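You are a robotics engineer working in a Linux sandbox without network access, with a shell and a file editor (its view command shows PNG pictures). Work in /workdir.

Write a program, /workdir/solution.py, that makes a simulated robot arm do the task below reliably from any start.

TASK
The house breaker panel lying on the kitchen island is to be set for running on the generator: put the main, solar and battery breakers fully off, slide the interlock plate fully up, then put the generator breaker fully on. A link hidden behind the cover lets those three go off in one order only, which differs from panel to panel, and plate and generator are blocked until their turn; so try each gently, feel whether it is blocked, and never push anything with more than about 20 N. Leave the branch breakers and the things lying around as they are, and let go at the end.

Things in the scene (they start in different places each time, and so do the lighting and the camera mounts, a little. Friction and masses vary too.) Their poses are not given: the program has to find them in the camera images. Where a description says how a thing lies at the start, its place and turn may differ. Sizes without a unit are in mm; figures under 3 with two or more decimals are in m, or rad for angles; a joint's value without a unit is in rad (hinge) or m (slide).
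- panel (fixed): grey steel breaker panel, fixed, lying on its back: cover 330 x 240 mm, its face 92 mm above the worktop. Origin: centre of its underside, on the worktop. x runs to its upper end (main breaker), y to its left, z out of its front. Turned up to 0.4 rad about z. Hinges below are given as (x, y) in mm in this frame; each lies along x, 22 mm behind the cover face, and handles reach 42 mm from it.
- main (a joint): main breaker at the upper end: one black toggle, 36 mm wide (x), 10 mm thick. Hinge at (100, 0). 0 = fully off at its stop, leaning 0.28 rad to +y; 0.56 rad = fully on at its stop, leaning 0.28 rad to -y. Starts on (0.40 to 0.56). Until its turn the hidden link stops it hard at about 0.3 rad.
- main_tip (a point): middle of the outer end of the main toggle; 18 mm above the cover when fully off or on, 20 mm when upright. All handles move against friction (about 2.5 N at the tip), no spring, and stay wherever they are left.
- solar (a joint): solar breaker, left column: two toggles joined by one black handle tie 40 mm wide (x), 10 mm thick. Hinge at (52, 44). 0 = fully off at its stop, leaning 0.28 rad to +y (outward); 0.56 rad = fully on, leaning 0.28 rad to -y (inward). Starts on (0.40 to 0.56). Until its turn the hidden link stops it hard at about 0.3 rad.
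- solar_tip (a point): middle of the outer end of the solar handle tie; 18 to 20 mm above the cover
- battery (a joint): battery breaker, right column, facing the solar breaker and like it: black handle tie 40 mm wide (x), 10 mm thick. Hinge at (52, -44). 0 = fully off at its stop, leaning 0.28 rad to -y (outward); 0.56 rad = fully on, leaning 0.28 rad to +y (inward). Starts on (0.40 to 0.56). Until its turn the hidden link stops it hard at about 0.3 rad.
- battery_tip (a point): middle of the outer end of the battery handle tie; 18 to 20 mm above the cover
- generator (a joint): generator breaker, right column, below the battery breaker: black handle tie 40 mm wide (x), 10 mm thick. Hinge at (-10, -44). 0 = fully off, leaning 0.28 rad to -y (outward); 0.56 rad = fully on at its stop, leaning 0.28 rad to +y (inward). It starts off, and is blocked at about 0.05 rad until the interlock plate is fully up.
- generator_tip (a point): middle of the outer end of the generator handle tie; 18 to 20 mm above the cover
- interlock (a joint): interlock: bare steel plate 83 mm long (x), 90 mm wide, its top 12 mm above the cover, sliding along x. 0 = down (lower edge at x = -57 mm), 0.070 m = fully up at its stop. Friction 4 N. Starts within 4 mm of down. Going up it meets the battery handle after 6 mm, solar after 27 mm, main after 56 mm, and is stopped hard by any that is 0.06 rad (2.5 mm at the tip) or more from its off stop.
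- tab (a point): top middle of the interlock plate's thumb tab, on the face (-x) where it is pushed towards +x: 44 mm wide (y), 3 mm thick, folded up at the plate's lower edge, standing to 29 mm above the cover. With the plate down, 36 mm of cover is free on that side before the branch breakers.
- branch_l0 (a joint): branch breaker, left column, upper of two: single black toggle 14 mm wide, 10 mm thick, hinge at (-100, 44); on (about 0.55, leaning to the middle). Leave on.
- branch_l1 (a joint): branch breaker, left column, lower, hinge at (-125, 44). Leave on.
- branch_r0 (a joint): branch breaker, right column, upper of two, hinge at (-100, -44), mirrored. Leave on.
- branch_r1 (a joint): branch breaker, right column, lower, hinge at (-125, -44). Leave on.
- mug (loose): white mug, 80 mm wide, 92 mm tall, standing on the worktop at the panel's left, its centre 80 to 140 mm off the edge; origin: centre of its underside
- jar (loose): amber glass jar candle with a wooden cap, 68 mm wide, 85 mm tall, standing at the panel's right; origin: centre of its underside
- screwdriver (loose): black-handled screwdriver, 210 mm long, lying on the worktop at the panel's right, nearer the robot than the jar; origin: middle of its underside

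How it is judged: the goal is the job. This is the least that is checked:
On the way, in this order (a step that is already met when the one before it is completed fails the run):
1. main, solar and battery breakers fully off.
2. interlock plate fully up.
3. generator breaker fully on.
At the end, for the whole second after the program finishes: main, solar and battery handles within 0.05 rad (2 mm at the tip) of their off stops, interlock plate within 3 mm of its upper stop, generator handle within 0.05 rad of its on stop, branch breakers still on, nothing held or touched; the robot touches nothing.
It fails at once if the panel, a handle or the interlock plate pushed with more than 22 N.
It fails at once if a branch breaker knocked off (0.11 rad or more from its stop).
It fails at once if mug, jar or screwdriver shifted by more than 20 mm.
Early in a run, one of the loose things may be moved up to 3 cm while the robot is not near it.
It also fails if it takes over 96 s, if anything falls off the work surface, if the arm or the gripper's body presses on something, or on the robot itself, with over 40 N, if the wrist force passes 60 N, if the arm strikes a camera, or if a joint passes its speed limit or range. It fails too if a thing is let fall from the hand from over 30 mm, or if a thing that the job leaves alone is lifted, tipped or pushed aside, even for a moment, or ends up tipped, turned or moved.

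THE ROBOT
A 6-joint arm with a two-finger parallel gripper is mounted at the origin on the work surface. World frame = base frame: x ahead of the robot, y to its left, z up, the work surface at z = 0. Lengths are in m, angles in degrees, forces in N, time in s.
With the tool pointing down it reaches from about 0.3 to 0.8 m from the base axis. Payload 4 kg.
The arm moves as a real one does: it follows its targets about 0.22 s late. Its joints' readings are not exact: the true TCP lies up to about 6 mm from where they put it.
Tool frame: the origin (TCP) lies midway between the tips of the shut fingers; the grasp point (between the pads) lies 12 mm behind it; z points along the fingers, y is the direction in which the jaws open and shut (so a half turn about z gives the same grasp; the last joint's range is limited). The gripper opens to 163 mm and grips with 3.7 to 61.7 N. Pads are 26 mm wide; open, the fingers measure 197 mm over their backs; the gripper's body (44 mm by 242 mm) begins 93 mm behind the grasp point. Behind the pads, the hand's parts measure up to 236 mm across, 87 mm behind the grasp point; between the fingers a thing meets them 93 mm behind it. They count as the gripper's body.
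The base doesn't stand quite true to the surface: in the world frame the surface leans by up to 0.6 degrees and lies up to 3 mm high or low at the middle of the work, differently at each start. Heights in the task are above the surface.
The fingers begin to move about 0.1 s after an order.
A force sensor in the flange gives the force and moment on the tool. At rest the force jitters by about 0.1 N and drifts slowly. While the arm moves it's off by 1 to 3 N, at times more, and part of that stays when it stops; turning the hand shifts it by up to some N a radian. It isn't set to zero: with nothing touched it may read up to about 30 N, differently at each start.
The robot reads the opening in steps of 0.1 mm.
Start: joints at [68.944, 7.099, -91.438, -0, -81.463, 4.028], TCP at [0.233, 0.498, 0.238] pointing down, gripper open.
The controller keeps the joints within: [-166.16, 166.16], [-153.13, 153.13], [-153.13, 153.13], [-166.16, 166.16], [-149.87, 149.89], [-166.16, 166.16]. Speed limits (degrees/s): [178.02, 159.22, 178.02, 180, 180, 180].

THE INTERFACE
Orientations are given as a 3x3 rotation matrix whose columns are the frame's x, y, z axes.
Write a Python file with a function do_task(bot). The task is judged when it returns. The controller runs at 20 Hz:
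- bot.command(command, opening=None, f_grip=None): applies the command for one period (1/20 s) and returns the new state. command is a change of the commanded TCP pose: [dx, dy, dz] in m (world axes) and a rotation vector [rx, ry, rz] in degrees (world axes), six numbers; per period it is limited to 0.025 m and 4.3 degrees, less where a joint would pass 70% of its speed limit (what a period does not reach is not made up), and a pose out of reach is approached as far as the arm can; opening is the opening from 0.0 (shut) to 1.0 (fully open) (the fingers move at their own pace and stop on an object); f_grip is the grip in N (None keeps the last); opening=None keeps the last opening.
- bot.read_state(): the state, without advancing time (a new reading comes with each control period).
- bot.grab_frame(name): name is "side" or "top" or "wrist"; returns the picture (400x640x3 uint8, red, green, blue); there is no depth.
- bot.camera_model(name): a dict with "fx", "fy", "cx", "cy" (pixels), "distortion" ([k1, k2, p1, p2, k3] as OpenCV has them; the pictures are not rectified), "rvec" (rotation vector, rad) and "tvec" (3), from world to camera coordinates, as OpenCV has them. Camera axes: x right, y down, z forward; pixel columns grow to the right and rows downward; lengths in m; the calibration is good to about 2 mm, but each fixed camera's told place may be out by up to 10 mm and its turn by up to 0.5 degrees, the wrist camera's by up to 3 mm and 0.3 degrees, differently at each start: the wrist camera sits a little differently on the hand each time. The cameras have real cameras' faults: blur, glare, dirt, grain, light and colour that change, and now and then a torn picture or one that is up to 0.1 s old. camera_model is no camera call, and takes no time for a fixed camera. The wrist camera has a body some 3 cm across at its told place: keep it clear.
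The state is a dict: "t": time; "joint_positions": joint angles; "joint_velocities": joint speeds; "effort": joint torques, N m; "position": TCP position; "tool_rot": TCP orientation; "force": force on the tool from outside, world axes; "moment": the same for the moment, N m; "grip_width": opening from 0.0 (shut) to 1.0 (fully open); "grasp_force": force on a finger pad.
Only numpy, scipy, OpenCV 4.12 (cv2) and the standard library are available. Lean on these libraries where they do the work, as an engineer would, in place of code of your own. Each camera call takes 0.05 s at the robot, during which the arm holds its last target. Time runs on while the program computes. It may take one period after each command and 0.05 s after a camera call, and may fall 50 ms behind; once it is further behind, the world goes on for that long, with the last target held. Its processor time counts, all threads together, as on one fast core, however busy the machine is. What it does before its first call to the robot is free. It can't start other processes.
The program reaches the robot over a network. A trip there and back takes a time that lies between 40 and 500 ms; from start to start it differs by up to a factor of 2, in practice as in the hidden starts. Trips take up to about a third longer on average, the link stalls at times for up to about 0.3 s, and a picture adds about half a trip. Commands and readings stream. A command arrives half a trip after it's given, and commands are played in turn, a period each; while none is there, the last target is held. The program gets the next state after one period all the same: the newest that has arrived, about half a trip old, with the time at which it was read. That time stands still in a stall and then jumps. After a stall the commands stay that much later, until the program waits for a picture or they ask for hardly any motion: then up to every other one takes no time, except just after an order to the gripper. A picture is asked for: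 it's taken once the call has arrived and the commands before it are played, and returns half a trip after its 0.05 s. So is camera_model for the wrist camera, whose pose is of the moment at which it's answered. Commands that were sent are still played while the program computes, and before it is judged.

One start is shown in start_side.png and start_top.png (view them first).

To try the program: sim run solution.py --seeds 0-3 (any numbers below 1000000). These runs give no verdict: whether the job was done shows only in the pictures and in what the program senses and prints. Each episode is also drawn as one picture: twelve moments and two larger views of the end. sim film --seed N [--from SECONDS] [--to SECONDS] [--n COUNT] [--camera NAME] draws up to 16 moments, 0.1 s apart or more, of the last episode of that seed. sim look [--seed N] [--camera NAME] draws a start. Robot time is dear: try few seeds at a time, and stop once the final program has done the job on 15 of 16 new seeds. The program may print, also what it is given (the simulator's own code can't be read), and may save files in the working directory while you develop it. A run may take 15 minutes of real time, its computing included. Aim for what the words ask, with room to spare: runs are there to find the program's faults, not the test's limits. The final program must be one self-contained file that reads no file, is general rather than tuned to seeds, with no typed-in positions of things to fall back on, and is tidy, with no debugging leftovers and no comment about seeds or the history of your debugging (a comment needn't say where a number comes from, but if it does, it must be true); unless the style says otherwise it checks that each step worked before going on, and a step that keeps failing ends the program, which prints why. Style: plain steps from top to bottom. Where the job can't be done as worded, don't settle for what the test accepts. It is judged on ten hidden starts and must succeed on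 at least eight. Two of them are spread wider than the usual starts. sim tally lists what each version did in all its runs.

View /workdir/start_side.png

View /workdir/start_top.png

```bash
cd /workdir; ls -la; sim --help; sim run --help; sim look --help; sim film --help; nproc; python3 -c "import cv2,scipy;print(cv2.__version__)"
```

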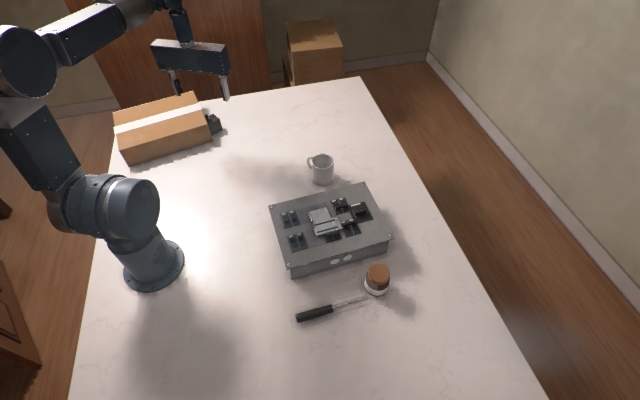

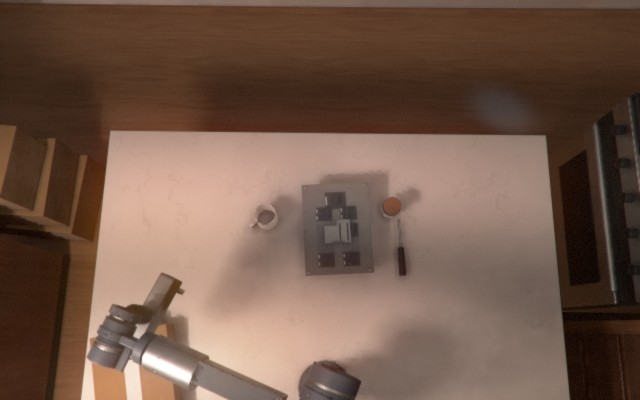

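```text
total 576
drwxr-xr-x  3 agent agent   4096 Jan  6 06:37 .
drwxr-xr-x 23 root  root    4096 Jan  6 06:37 ..
drwxr-xr-x  2 agent agent   4096 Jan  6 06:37 pics
-rw-r--r--  1 agent agent 285034 Jan  1  1970 start_side.png
-rw-r--r--  1 agent agent 289459 Jan  1  1970 start_top.png
usage: sim [-h] {run,look,film,tally} ...

positional arguments:
  {run,look,film,tally}

options:
  -h, --help            show this help message and exit
usage: sim run [-h] [--seeds SEEDS] [--film] program

positional arguments:
  program

options:
  -h, --help     show this help message and exit
  --seeds SEEDS
  --film
usage: sim look [-h] [--seed SEED] [--camera CAMERA]

options:
  -h, --help       show this help message and exit
  --seed SEED
  --camera CAMERA
usage: sim film [-h] [--seed SEED] [--from START] [--to STOP] [--n N]
                [--camera CAMERA]

options:
  -h, --help       show this help message and exit
  --seed SEED
  --from START
  --to STOP
  --n N
  --camera CAMERA
4
4.12.0
```

```bash
cd /workdir; mkdir -p d; cat > probe0.py <<'E'
import numpy as np, cv2, pickle, time, os
def do_task(bot):
    s=bot.read_state(); print(s)
    out={'s':s}
    for n in ['top','side','wrist']:
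        out[n]=(bot.grab_frame(n),bot.camera_model(n)); print(n,out[n][1], bot.read_state()['t'])
    pickle.dump(out,open('d/p0_%d.pkl'%len(os.listdir('d')),'wb'))
E
sim run probe0.py --seeds 0; ls d pics; sim look --seed 1 --camera wrist;  sim look --seed 2
```

```text
seed 0: ran (1.88 s)
  peaks (forces smoothed over 0.04 s; joint_speed as a share of its limit): {'wrist_N': 0.04, 'joint_speed': 0.0}
  printed:
    {'t': 0.0, 'joint_positions': array([ 6.89437347e+01,  7.12426386e+00, -9.14444418e+01,  2.84450951e-03,
           -8.14631699e+01,  4.02711191e+00]), 'joint_velocities': array([ 0.10165475, -0.05551403, -0.19444215, -0.09333431, -0.12663438,
            0.02017439]), 'effort': array([-1.24052200e-02, -3.74879814e+01,  3.02659504e+01, -8.49849381e-01,
            1.87493174e-03,  8.17686577e-03]), 'position': array([0.23311333, 0.49805845, 0.23819361]), 'tool_rot': array([[ 4.23943297e-01,  9.05688699e-01, -2.45700075e-04],
           [ 9.05688561e-01, -4.23943369e-01, -5.01547269e-04],
           [-5.58408611e-04, -9.90014475e-06, -9.99999844e-01]]), 'force': array([  5.16302863,   9.57277662, -16.01203754]), 'moment': array([ 0.2192009 , -0.29367072, -0.1041695 ]), 'grasp_force': 0.0, 'grip_width': 1.0001836884643645}
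    top {'fx': 493.22222222222223, 'fy': 493.22222222222223, 'cx': 314.9444444444444, 'cy': 219.16666666666666, 'distortion': array([0.0107, 0.    , 0.    , 0.    , 0.    ]), 'rvec': array([ 2.08354192, -2.1316726 ,  0.21680782]), 'tvec': array([0.03782584, 0.57548781, 1.71710552])} 0.1333
    side {'fx': 361.48333333333335, 'fy': 361.06666666666666, 'cx': 319.04166666666663, 'cy': 198.56666666666666, 'distortion': array([-0.05472,  0.0615 ,  0.0004 ,  0.00075, -0.02051]), 'rvec': array([ 2.42037383, -0.28092513,  0.1036624 ]), 'tvec': array([-0.54456289,  0.1811168 ,  1.10847633])} 0.3083
    wrist {'fx': 392.58, 'fy': 391.55, 'cx': 317.41, 'cy': 202.84, 'distortion': array([-5.113e-02,  5.475e-02, -3.000e-05,  4.200e-04, -1.768e-02]), 'rvec': array([-2.84708141,  0.63353439,  0.07175105]), 'tvec': array([-0.02306869,  0.50631339,  0.54175784])} 0.5417
1 run
d:
p0_0.pkl

pics:
picture: /workdir/pics/look_1.png
picture: /workdir/pics/look_2.png
```

View /workdir/pics/look_1.png

View /workdir/pics/look_2.png

```bash
cd /workdir; cat > t.py <<'E'
import pickle,cv2,numpy as np
np.set_printoptions(precision=4,suppress=True)
o=pickle.load(open('d/p0_0.pkl','rb'));s=o['s']
for n in ['top','side','wrist']:
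    m=o[n][1];R=cv2.Rodrigues(np.array(m['rvec']))[0];c=-R.T@m['tvec'];print(n,c,'\n',R.T)
print(s['tool_rot'].T@(c-s['position']));print(s['tool_rot'].T@R.T)
E
python3 t.py; ls pics
```

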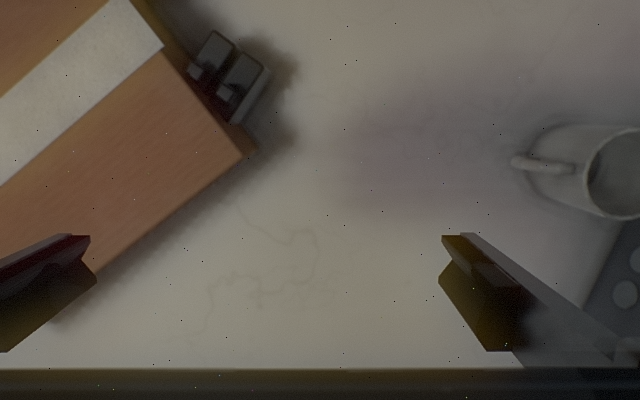

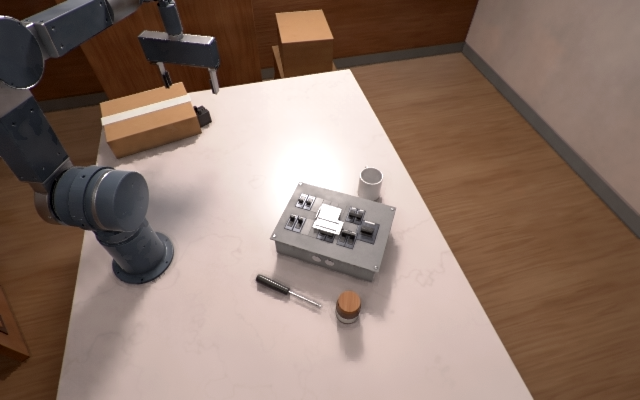

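```text
top [0.2042 0.0188 1.7997] 
 [[-0.022  -0.9776  0.2092]
 [-0.9997  0.0232  0.0033]
 [-0.0081 -0.2091 -0.9779]]
side [ 0.3967 -0.6922  0.96  ] 
 [[ 0.9734 -0.1741  0.1488]
 [-0.229  -0.7397  0.6328]
 [-0.0001 -0.6501 -0.7599]]
wrist [0.2818 0.5485 0.4125] 
 [[ 0.9057 -0.413  -0.0956]
 [-0.424  -0.8819 -0.2062]
 [ 0.0008  0.2273 -0.9738]]
[ 0.0662  0.0228 -0.1744]
[[-0.     -0.974  -0.2268]
 [ 1.     -0.0002  0.0008]
 [-0.0008 -0.2268  0.974 ]]
look_1.png
look_2.png
```

```bash
cd /workdir; rm d/*; cat > probe1.py <<'E'
import numpy as np, cv2, pickle, time, os
from scipy.spatial.transform import Rotation as Ro
def do_task(bot):
    s=bot.read_state()
    out={'s':s}
    for n in ['top','side']:
        out[n]=(bot.grab_frame(n),bot.camera_model(n))
    P=s['position'].copy();R=s['tool_rot'].copy()
    log=[]
    def go(p,Rn,T):
        nonlocal P,R
        n=int(T*20);u=np.linspace(0,1,n+1);u=u*u*(3-2*u)
        rv=Ro.from_matrix(Rn@R.T).as_rotvec(degrees=True)
        for d in np.diff(u):
            log.append(bot.command(np.r_[(p-P)*d,rv*d],opening=0))
        P=np.array(p);R=Rn
        for i in range(14): log.append(bot.command(np.zeros(6)))
    D=np.diag([1.,-1,-1])
    go(np.array([.53,0,.30]),D,2.5)
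    out['w0']=(bot.grab_frame('wrist'),bot.camera_model('wrist'),bot.read_state())
    out['side1']=(bot.grab_frame('side'),bot.camera_model('side'))
    go(np.array([.53,0,.17]),D,1)
    out['w1']=(bot.grab_frame('wrist'),bot.camera_model('wrist'),bot.read_state())
    out['log']=log
    print(P,log[-1]['position'],log[-1]['t'])
    pickle.dump(out,open('d/p1_%d.pkl'%time.time_ns(),'wb'))
E
sim run probe1.py --seeds 0-3; cat > t.py <<'E'
import pickle,cv2,numpy as np,glob
rows=[]
for f in sorted(glob.glob('d/p1*')):
    o=pickle.load(open(f,'rb'))
    rows.append(np.hstack([o[k][0] for k in ['top','w0','w1']]))
cv2.imwrite('pics/a.png',np.vstack(rows)[...,::-1])
E
python3 t.py
```

View /workdir/pics/a.png

```text
seed 0: ran (7.2 s)
  peaks (forces smoothed over 0.04 s; joint_speed as a share of its limit): {'wrist_N': 0.8, 'joint_speed': 0.24}
  printed:
    [0.53 0.   0.17] [5.30209994e-01 1.07267076e-04 1.70720782e-01] 5.6167
seed 1: ran (7.17 s)
  peaks (forces smoothed over 0.04 s; joint_speed as a share of its limit): {'wrist_N': 0.81, 'joint_speed': 0.24}
  printed:
    [0.53 0.   0.17] [5.30222087e-01 1.11588621e-04 1.70733029e-01] 5.6
seed 2: ran (6.95 s)
  peaks (forces smoothed over 0.04 s; joint_speed as a share of its limit): {'wrist_N': 0.82, 'joint_speed': 0.24}
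  printed:
    [0.53 0.   0.17] [5.30362456e-01 5.16160658e-04 1.71197871e-01] 5.4417
seed 3: ran (7.17 s)
  peaks (forces smoothed over 0.04 s; joint_speed as a share of its limit): {'wrist_N': 0.81, 'joint_speed': 0.24}
  printed:
    [0.53 0.   0.17] [5.30380783e-01 5.11759017e-04 1.71276654e-01] 5.5917
seed 0 drawn, picture: /workdir/pics/film_5_0.png
seed 1 drawn, picture: /workdir/pics/film_5_1.png
seed 2 drawn, picture: /workdir/pics/film_5_2.png
seed 3 drawn, picture: /workdir/pics/film_5_3.png
4 run
```

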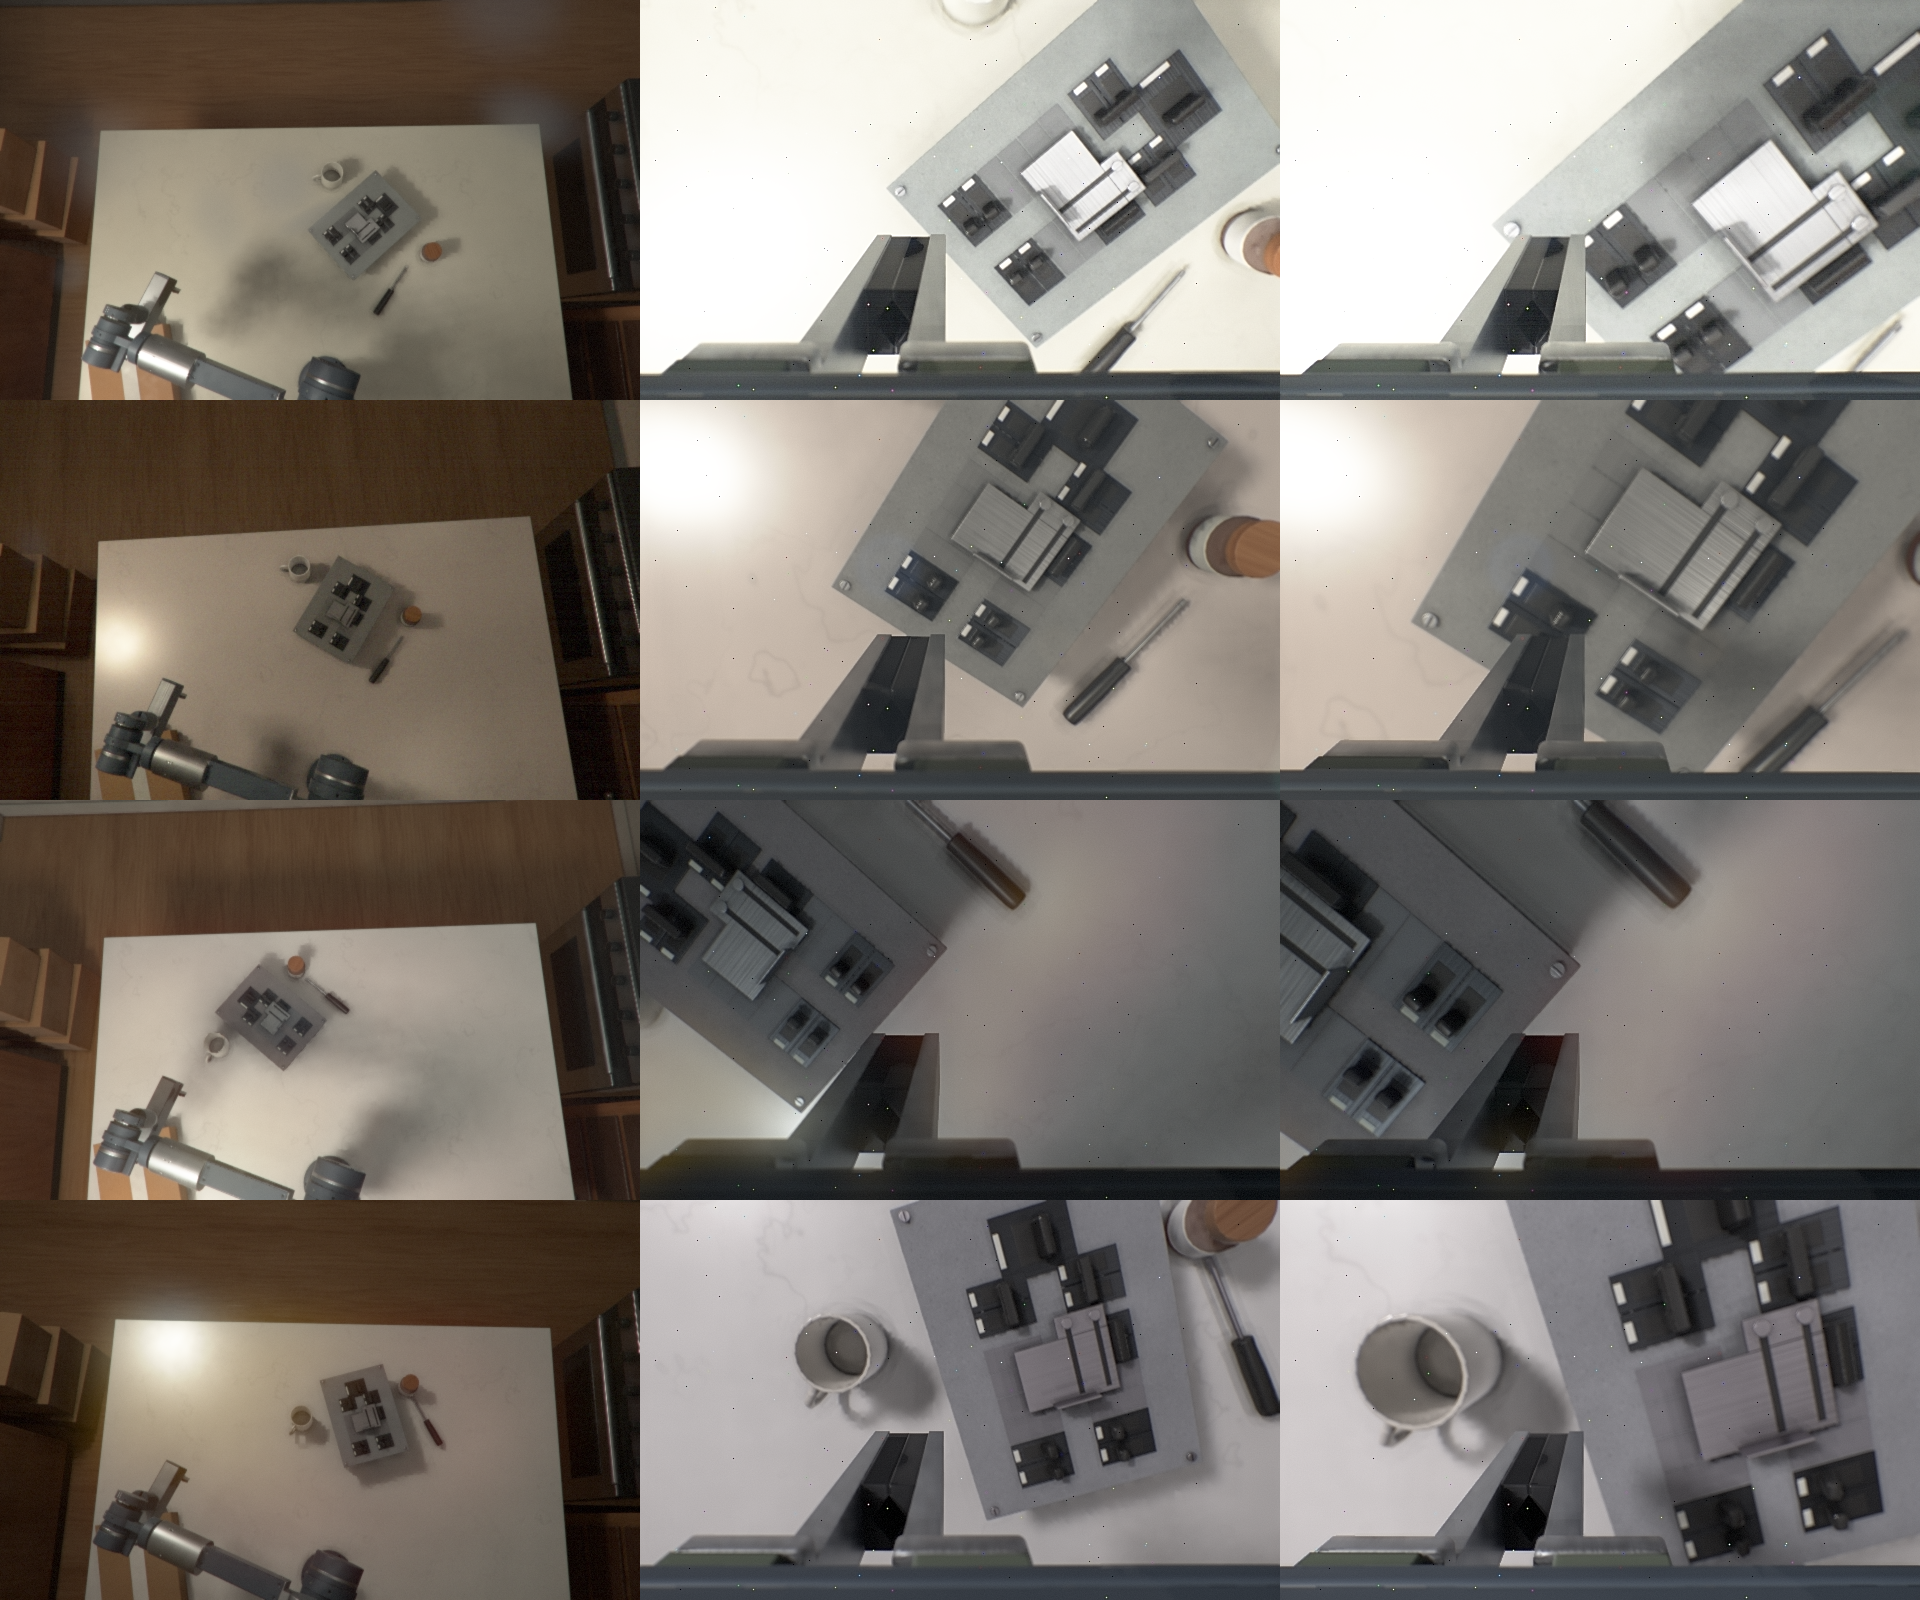

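```bash
cd /workdir; cat > t.py <<'E'
import pickle,cv2,numpy as np,glob
from scipy.optimize import least_squares
np.set_printoptions(precision=4,suppress=True)
def K(m): return np.array([[m['fx'],0,m['cx']],[0,m['fy'],m['cy']],[0,0,1]])
def proj(P,m): return cv2.projectPoints(P.reshape(-1,3),np.array(m['rvec']),np.array(m['tvec']),K(m),np.array(m['distortion']))[0].reshape(P.shape[:-1]+(2,))
def back(uv,m,z):
    n=cv2.undistortPoints(np.array(uv,float).reshape(-1,1,2),K(m),np.array(m['distortion'])).reshape(-1,2)
    R=cv2.Rodrigues(np.array(m['rvec']))[0];c=-R.T@m['tvec'];d=np.c_[n,np.ones(len(n))]@R
    return c+d*((z-c[2])/d[:,2])[:,None]
fs=sorted(glob.glob('d/p1*'))
# lower-left, lower-right screws
sc=[[(260,191),(397,338)],[(205,185),(379,296)],[(159,302),(292,151)],[(354,312),(551,257)]]
ims=[]
for f,s in zip(fs,sc):
    o=pickle.load(open(f,'rb'));im,m,st=o['w0']
    p=back(s,m,.092);print(p,np.linalg.norm(p[0]-p[1]))
    ey=(p[0]-p[1]);ey/=np.linalg.norm(ey);ex=np.cross(ey,[0,0,1]);c=p.mean(0)+ex*.153
    X,Y=np.mgrid[.18:-.18:-.0005,.14:-.14:-.0005]
    uv=proj(c+X[...,None]*ex+Y[...,None]*ey,m).astype('f4')
    ims.append(cv2.remap(im,uv,None,cv2.INTER_CUBIC)); print(c,np.arctan2(ex[1],ex[0]))
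cv2.imwrite('pics/a.png',np.vstack([np.hstack(ims[:2]),np.hstack(ims[2:])])[...,::-1])
o=pickle.load(open(fs[0],'rb'))
a=cv2.resize(o['w0'][0][200:400,120:400],None,fx=3,fy=3,interpolation=cv2.INTER_CUBIC)
b=cv2.resize(o['side1'][0][30:230,230:510],None,fx=3,fy=3,interpolation=cv2.INTER_CUBIC)
cv2.imwrite('pics/b.png',np.hstack([a,b])[...,::-1])
for f in fs:
    o=pickle.load(open(f,'rb'));_,m,s=o['w1'];R=cv2.Rodrigues(np.array(m['rvec']))[0];c=-R.T@m['tvec']
    print(s['tool_rot'].T@(c-s['position']),cv2.Rodrigues(s['tool_rot'].T@R.T)[0].ravel(), proj(s['position'],m))
    L=o['log'];print(np.array([np.r_[l['t'],l['position'],l['force'],l['grip_width']] for l in L[::6]]))
E
python3 t.py
```

View /workdir/pics/a.png

View /workdir/pics/b.png

```text
[[ 0.5192  0.0342  0.092 ]
 [ 0.3546 -0.1101  0.092 ]] 0.2188589881643059
[ 0.5378 -0.153   0.092 ] -0.8510336455756854
[[ 0.5256  0.0894  0.092 ]
 [ 0.4053 -0.088   0.092 ]] 0.21430573114680468
[ 0.5921 -0.0852  0.092 ] -0.5958751041132042
[[0.3976 0.1471 0.092 ]
 [0.5589 0.0018 0.092 ]] 0.2171565127903634
[0.5806 0.1881 0.092 ] 0.8376423026665343
[[ 0.3866 -0.0618  0.092 ]
 [ 0.4489 -0.2672  0.092 ]] 0.21465270090524516
[ 0.5641 -0.1201  0.092 ] 0.29478892071958657
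[ 0.0662  0.0228 -0.174 ] [-0.1807 -0.1793  1.5634] [268.7645 255.6824]
[[  0.3583   0.2331   0.4981   0.2383   5.0758   9.1152 -16.0155   1.0002]
 [  0.6583   0.2345   0.4974   0.2406   4.48    10.4619 -15.8922   0.8399]
 [  0.9583   0.2519   0.4676   0.2427   4.7271   9.9504 -16.6944   0.4795]
 [  1.2583   0.2867   0.4103   0.2504   6.255    9.8769 -16.1344   0.1179]
 [  1.55     0.3317   0.3356   0.2599   7.8481   9.6375 -16.213    0.0027]
 [  1.85     0.3835   0.2488   0.2704  10.4706   7.5374 -16.3976   0.0027]
 [  2.1583   0.4348   0.1589   0.281   10.3286   6.3437 -16.6942   0.0027]
 [  2.4583   0.4795   0.0827   0.2903  11.5096   4.7715 -16.7845   0.0027]
 [  2.75     0.5113   0.0282   0.2968  12.2586   3.9566 -16.6958   0.0027]
 [  3.05     0.5275   0.0035   0.2997  12.9226   2.9171 -16.3497   0.0027]
 [  3.35     0.5295   0.0008   0.3005  11.8472   3.07   -15.8701   0.0027]
 [  4.0667   0.53     0.0001   0.3003  11.5192   3.5468 -16.0395   0.0027]
 [  4.3583   0.5317   0.0002   0.2912  12.1158   2.9588 -15.8521   0.0027]
 [  4.6583   0.53     0.0001   0.2427  12.3879   2.7607 -16.0179   0.0027]
 [  4.9667   0.5292   0.       0.1901  12.172    2.8458 -15.9771   0.0027]
 [  5.2667   0.5301   0.0001   0.1724  12.3621   2.5921 -15.7742   0.0027]
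 [  5.5667   0.5303   0.0001   0.1709  12.0542   2.7354 -15.9961   0.0027]]
[ 0.0662  0.0228 -0.174 ] [-0.1807 -0.1793  1.5634] [268.7613 255.692 ]
[[  0.275    0.233    0.4977   0.2377  -0.6293  -3.2936 -13.6568   1.0002]
 [  0.575    0.2346   0.4959   0.2396  -0.8783  -2.4668 -13.3901   0.8102]
 [  0.875    0.2533   0.4649   0.2428   0.2031  -3.6105 -13.607    0.4492]
 [  1.175    0.2889   0.4064   0.2507  -1.6294  -3.9215 -14.0617   0.0876]
 [  1.475    0.3358   0.3287   0.2607  -0.8613  -3.8907 -15.5583   0.0027]
 [  1.775    0.3875   0.2413   0.2709  -1.2999  -4.4328 -13.3017   0.0027]
 [  2.075    0.4374   0.1546   0.2818  -1.3734  -4.5234 -14.6703   0.0027]
 [  2.375    0.4817   0.0793   0.291   -2.8215  -4.6862 -13.7941   0.0027]
 [  2.675    0.5133   0.0251   0.2975  -2.8141  -4.8065 -14.2116   0.0027]
 [  2.975    0.528    0.0033   0.3002  -2.1844  -5.072  -13.9947   0.0027]
 [  3.275    0.5297   0.0011   0.3011  -2.4782  -4.9404 -13.8467   0.0027]
 [  3.8917   0.5302   0.0005   0.3008  -2.0957  -4.84   -13.3243   0.0027]
 [  4.1917   0.5315   0.0006   0.2876  -2.5416  -4.1943 -12.6131   0.0027]
 [  4.4917   0.5303   0.0005   0.2386  -3.153   -3.6942 -13.2195   0.0027]
 [  4.7917   0.5294   0.0004   0.1886  -1.7722  -4.5029 -13.9545   0.0027]
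 [  5.0917   0.5304   0.0005   0.1729  -2.1961  -4.9031 -13.9365   0.0027]
 [  5.3917   0.5304   0.0005   0.1714  -2.9295  -4.7777 -13.4053   0.0027]]
[ 0.0662  0.0227 -0.174 ] [-0.1807 -0.1793  1.5634] [268.7701 255.6822]
[[  0.3417   0.2331   0.4981   0.2382   1.4979  -9.4107  -4.0123   1.0002]
 [  0.6417   0.2345   0.4974   0.2406   1.1124  -8.3117  -4.3344   0.8399]
 [  0.9417   0.2519   0.4676   0.2427   0.3612  -7.8281  -4.3716   0.4795]
 [  1.2417   0.2867   0.4103   0.2504   0.2309  -9.1967  -4.7697   0.1179]
 [  1.5417   0.3331   0.3333   0.2602  -0.5156  -9.7135  -3.946    0.0027]
 [  1.8417   0.3849   0.2463   0.2706  -1.5482  -9.3773  -2.6394   0.0027]
 [  2.1333   0.4334   0.1612   0.2807  -4.2702  -8.6776  -4.4706   0.0027]
 [  2.4333   0.4784   0.0846   0.29    -4.6097 -10.7888  -4.3505   0.0027]
 [  2.7417   0.5119   0.027    0.297   -4.7507 -10.5562  -3.3917   0.0027]
 [  3.0417   0.5276   0.0033   0.2997  -4.7962  -9.561   -4.2639   0.0027]
 [  3.3333   0.5295   0.0008   0.3005  -5.4845  -9.3112  -4.3259   0.0027]
 [  4.05     0.53     0.0001   0.3003  -5.3417  -8.7323  -4.6751   0.0027]
 [  4.35     0.5316   0.0002   0.2902  -5.1789  -9.3873  -3.1531   0.0027]
 [  4.65     0.53     0.0001   0.2412  -4.4701 -10.2367  -3.6914   0.0027]
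 [  4.95     0.5292   0.       0.1901  -5.2965 -10.3435  -4.7545   0.0027]
 [  5.25     0.5301   0.0001   0.1724  -5.2491  -9.0934  -4.192    0.0027]
 [  5.55     0.5303   0.0001   0.1709  -5.0393  -9.5831  -3.7      0.0027]]
[ 0.0662  0.0228 -0.174 ] [-0.1807 -0.1793  1.5634] [268.7551 255.6836]
[[ 0.3417  0.233   0.4976  0.2377  4.5017  0.293   0.6001  1.0002]
 [ 0.6417  0.2341  0.4965  0.2395  4.323   0.7236  0.4572  0.8399]
 [ 0.9333  0.251   0.4687  0.2423  4.1893  0.3118  0.1208  0.4897]
 [ 1.2417  0.2866  0.4103  0.2502  4.6489  0.6756  1.3591  0.1179]
 [ 1.5417  0.333   0.3334  0.2601  4.539  -1.9572 -0.9521  0.0027]
 [ 1.8417  0.3848  0.2464  0.2706  5.4473 -2.5518  0.5477  0.0027]
 [ 2.1417  0.4347  0.1592  0.2812  4.2663 -1.5038  0.7914  0.0027]
 [ 2.4417  0.4795  0.083   0.2905  4.7137 -2.5105  0.4668  0.0027]
 [ 2.7417  0.5119  0.0274  0.2973  5.4505 -1.5956  0.1308  0.0027]
 [ 3.0333  0.5276  0.0039  0.3002  5.15   -2.0037 -0.1946  0.0027]
 [ 3.3333  0.5297  0.0012  0.3011  4.6419 -2.1555  0.2045  0.0027]
 [ 4.05    0.5302  0.0005  0.3008  4.2542 -1.7225  0.0924  0.0027]
 [ 4.3417  0.5318  0.0006  0.2917  4.7533 -2.6266  1.0159  0.0027]
 [ 4.65    0.5302  0.0005  0.2417  4.7629 -1.674   0.573   0.0027]
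 [ 4.95    0.5293  0.0004  0.1907  3.9063 -1.7466 -0.2423  0.0027]
 [ 5.25    0.5303  0.0005  0.173   4.8137 -1.6458  0.0801  0.0027]
 [ 5.55    0.5304  0.0005  0.1714  5.3535 -2.0956  0.1765  0.0027]]
```

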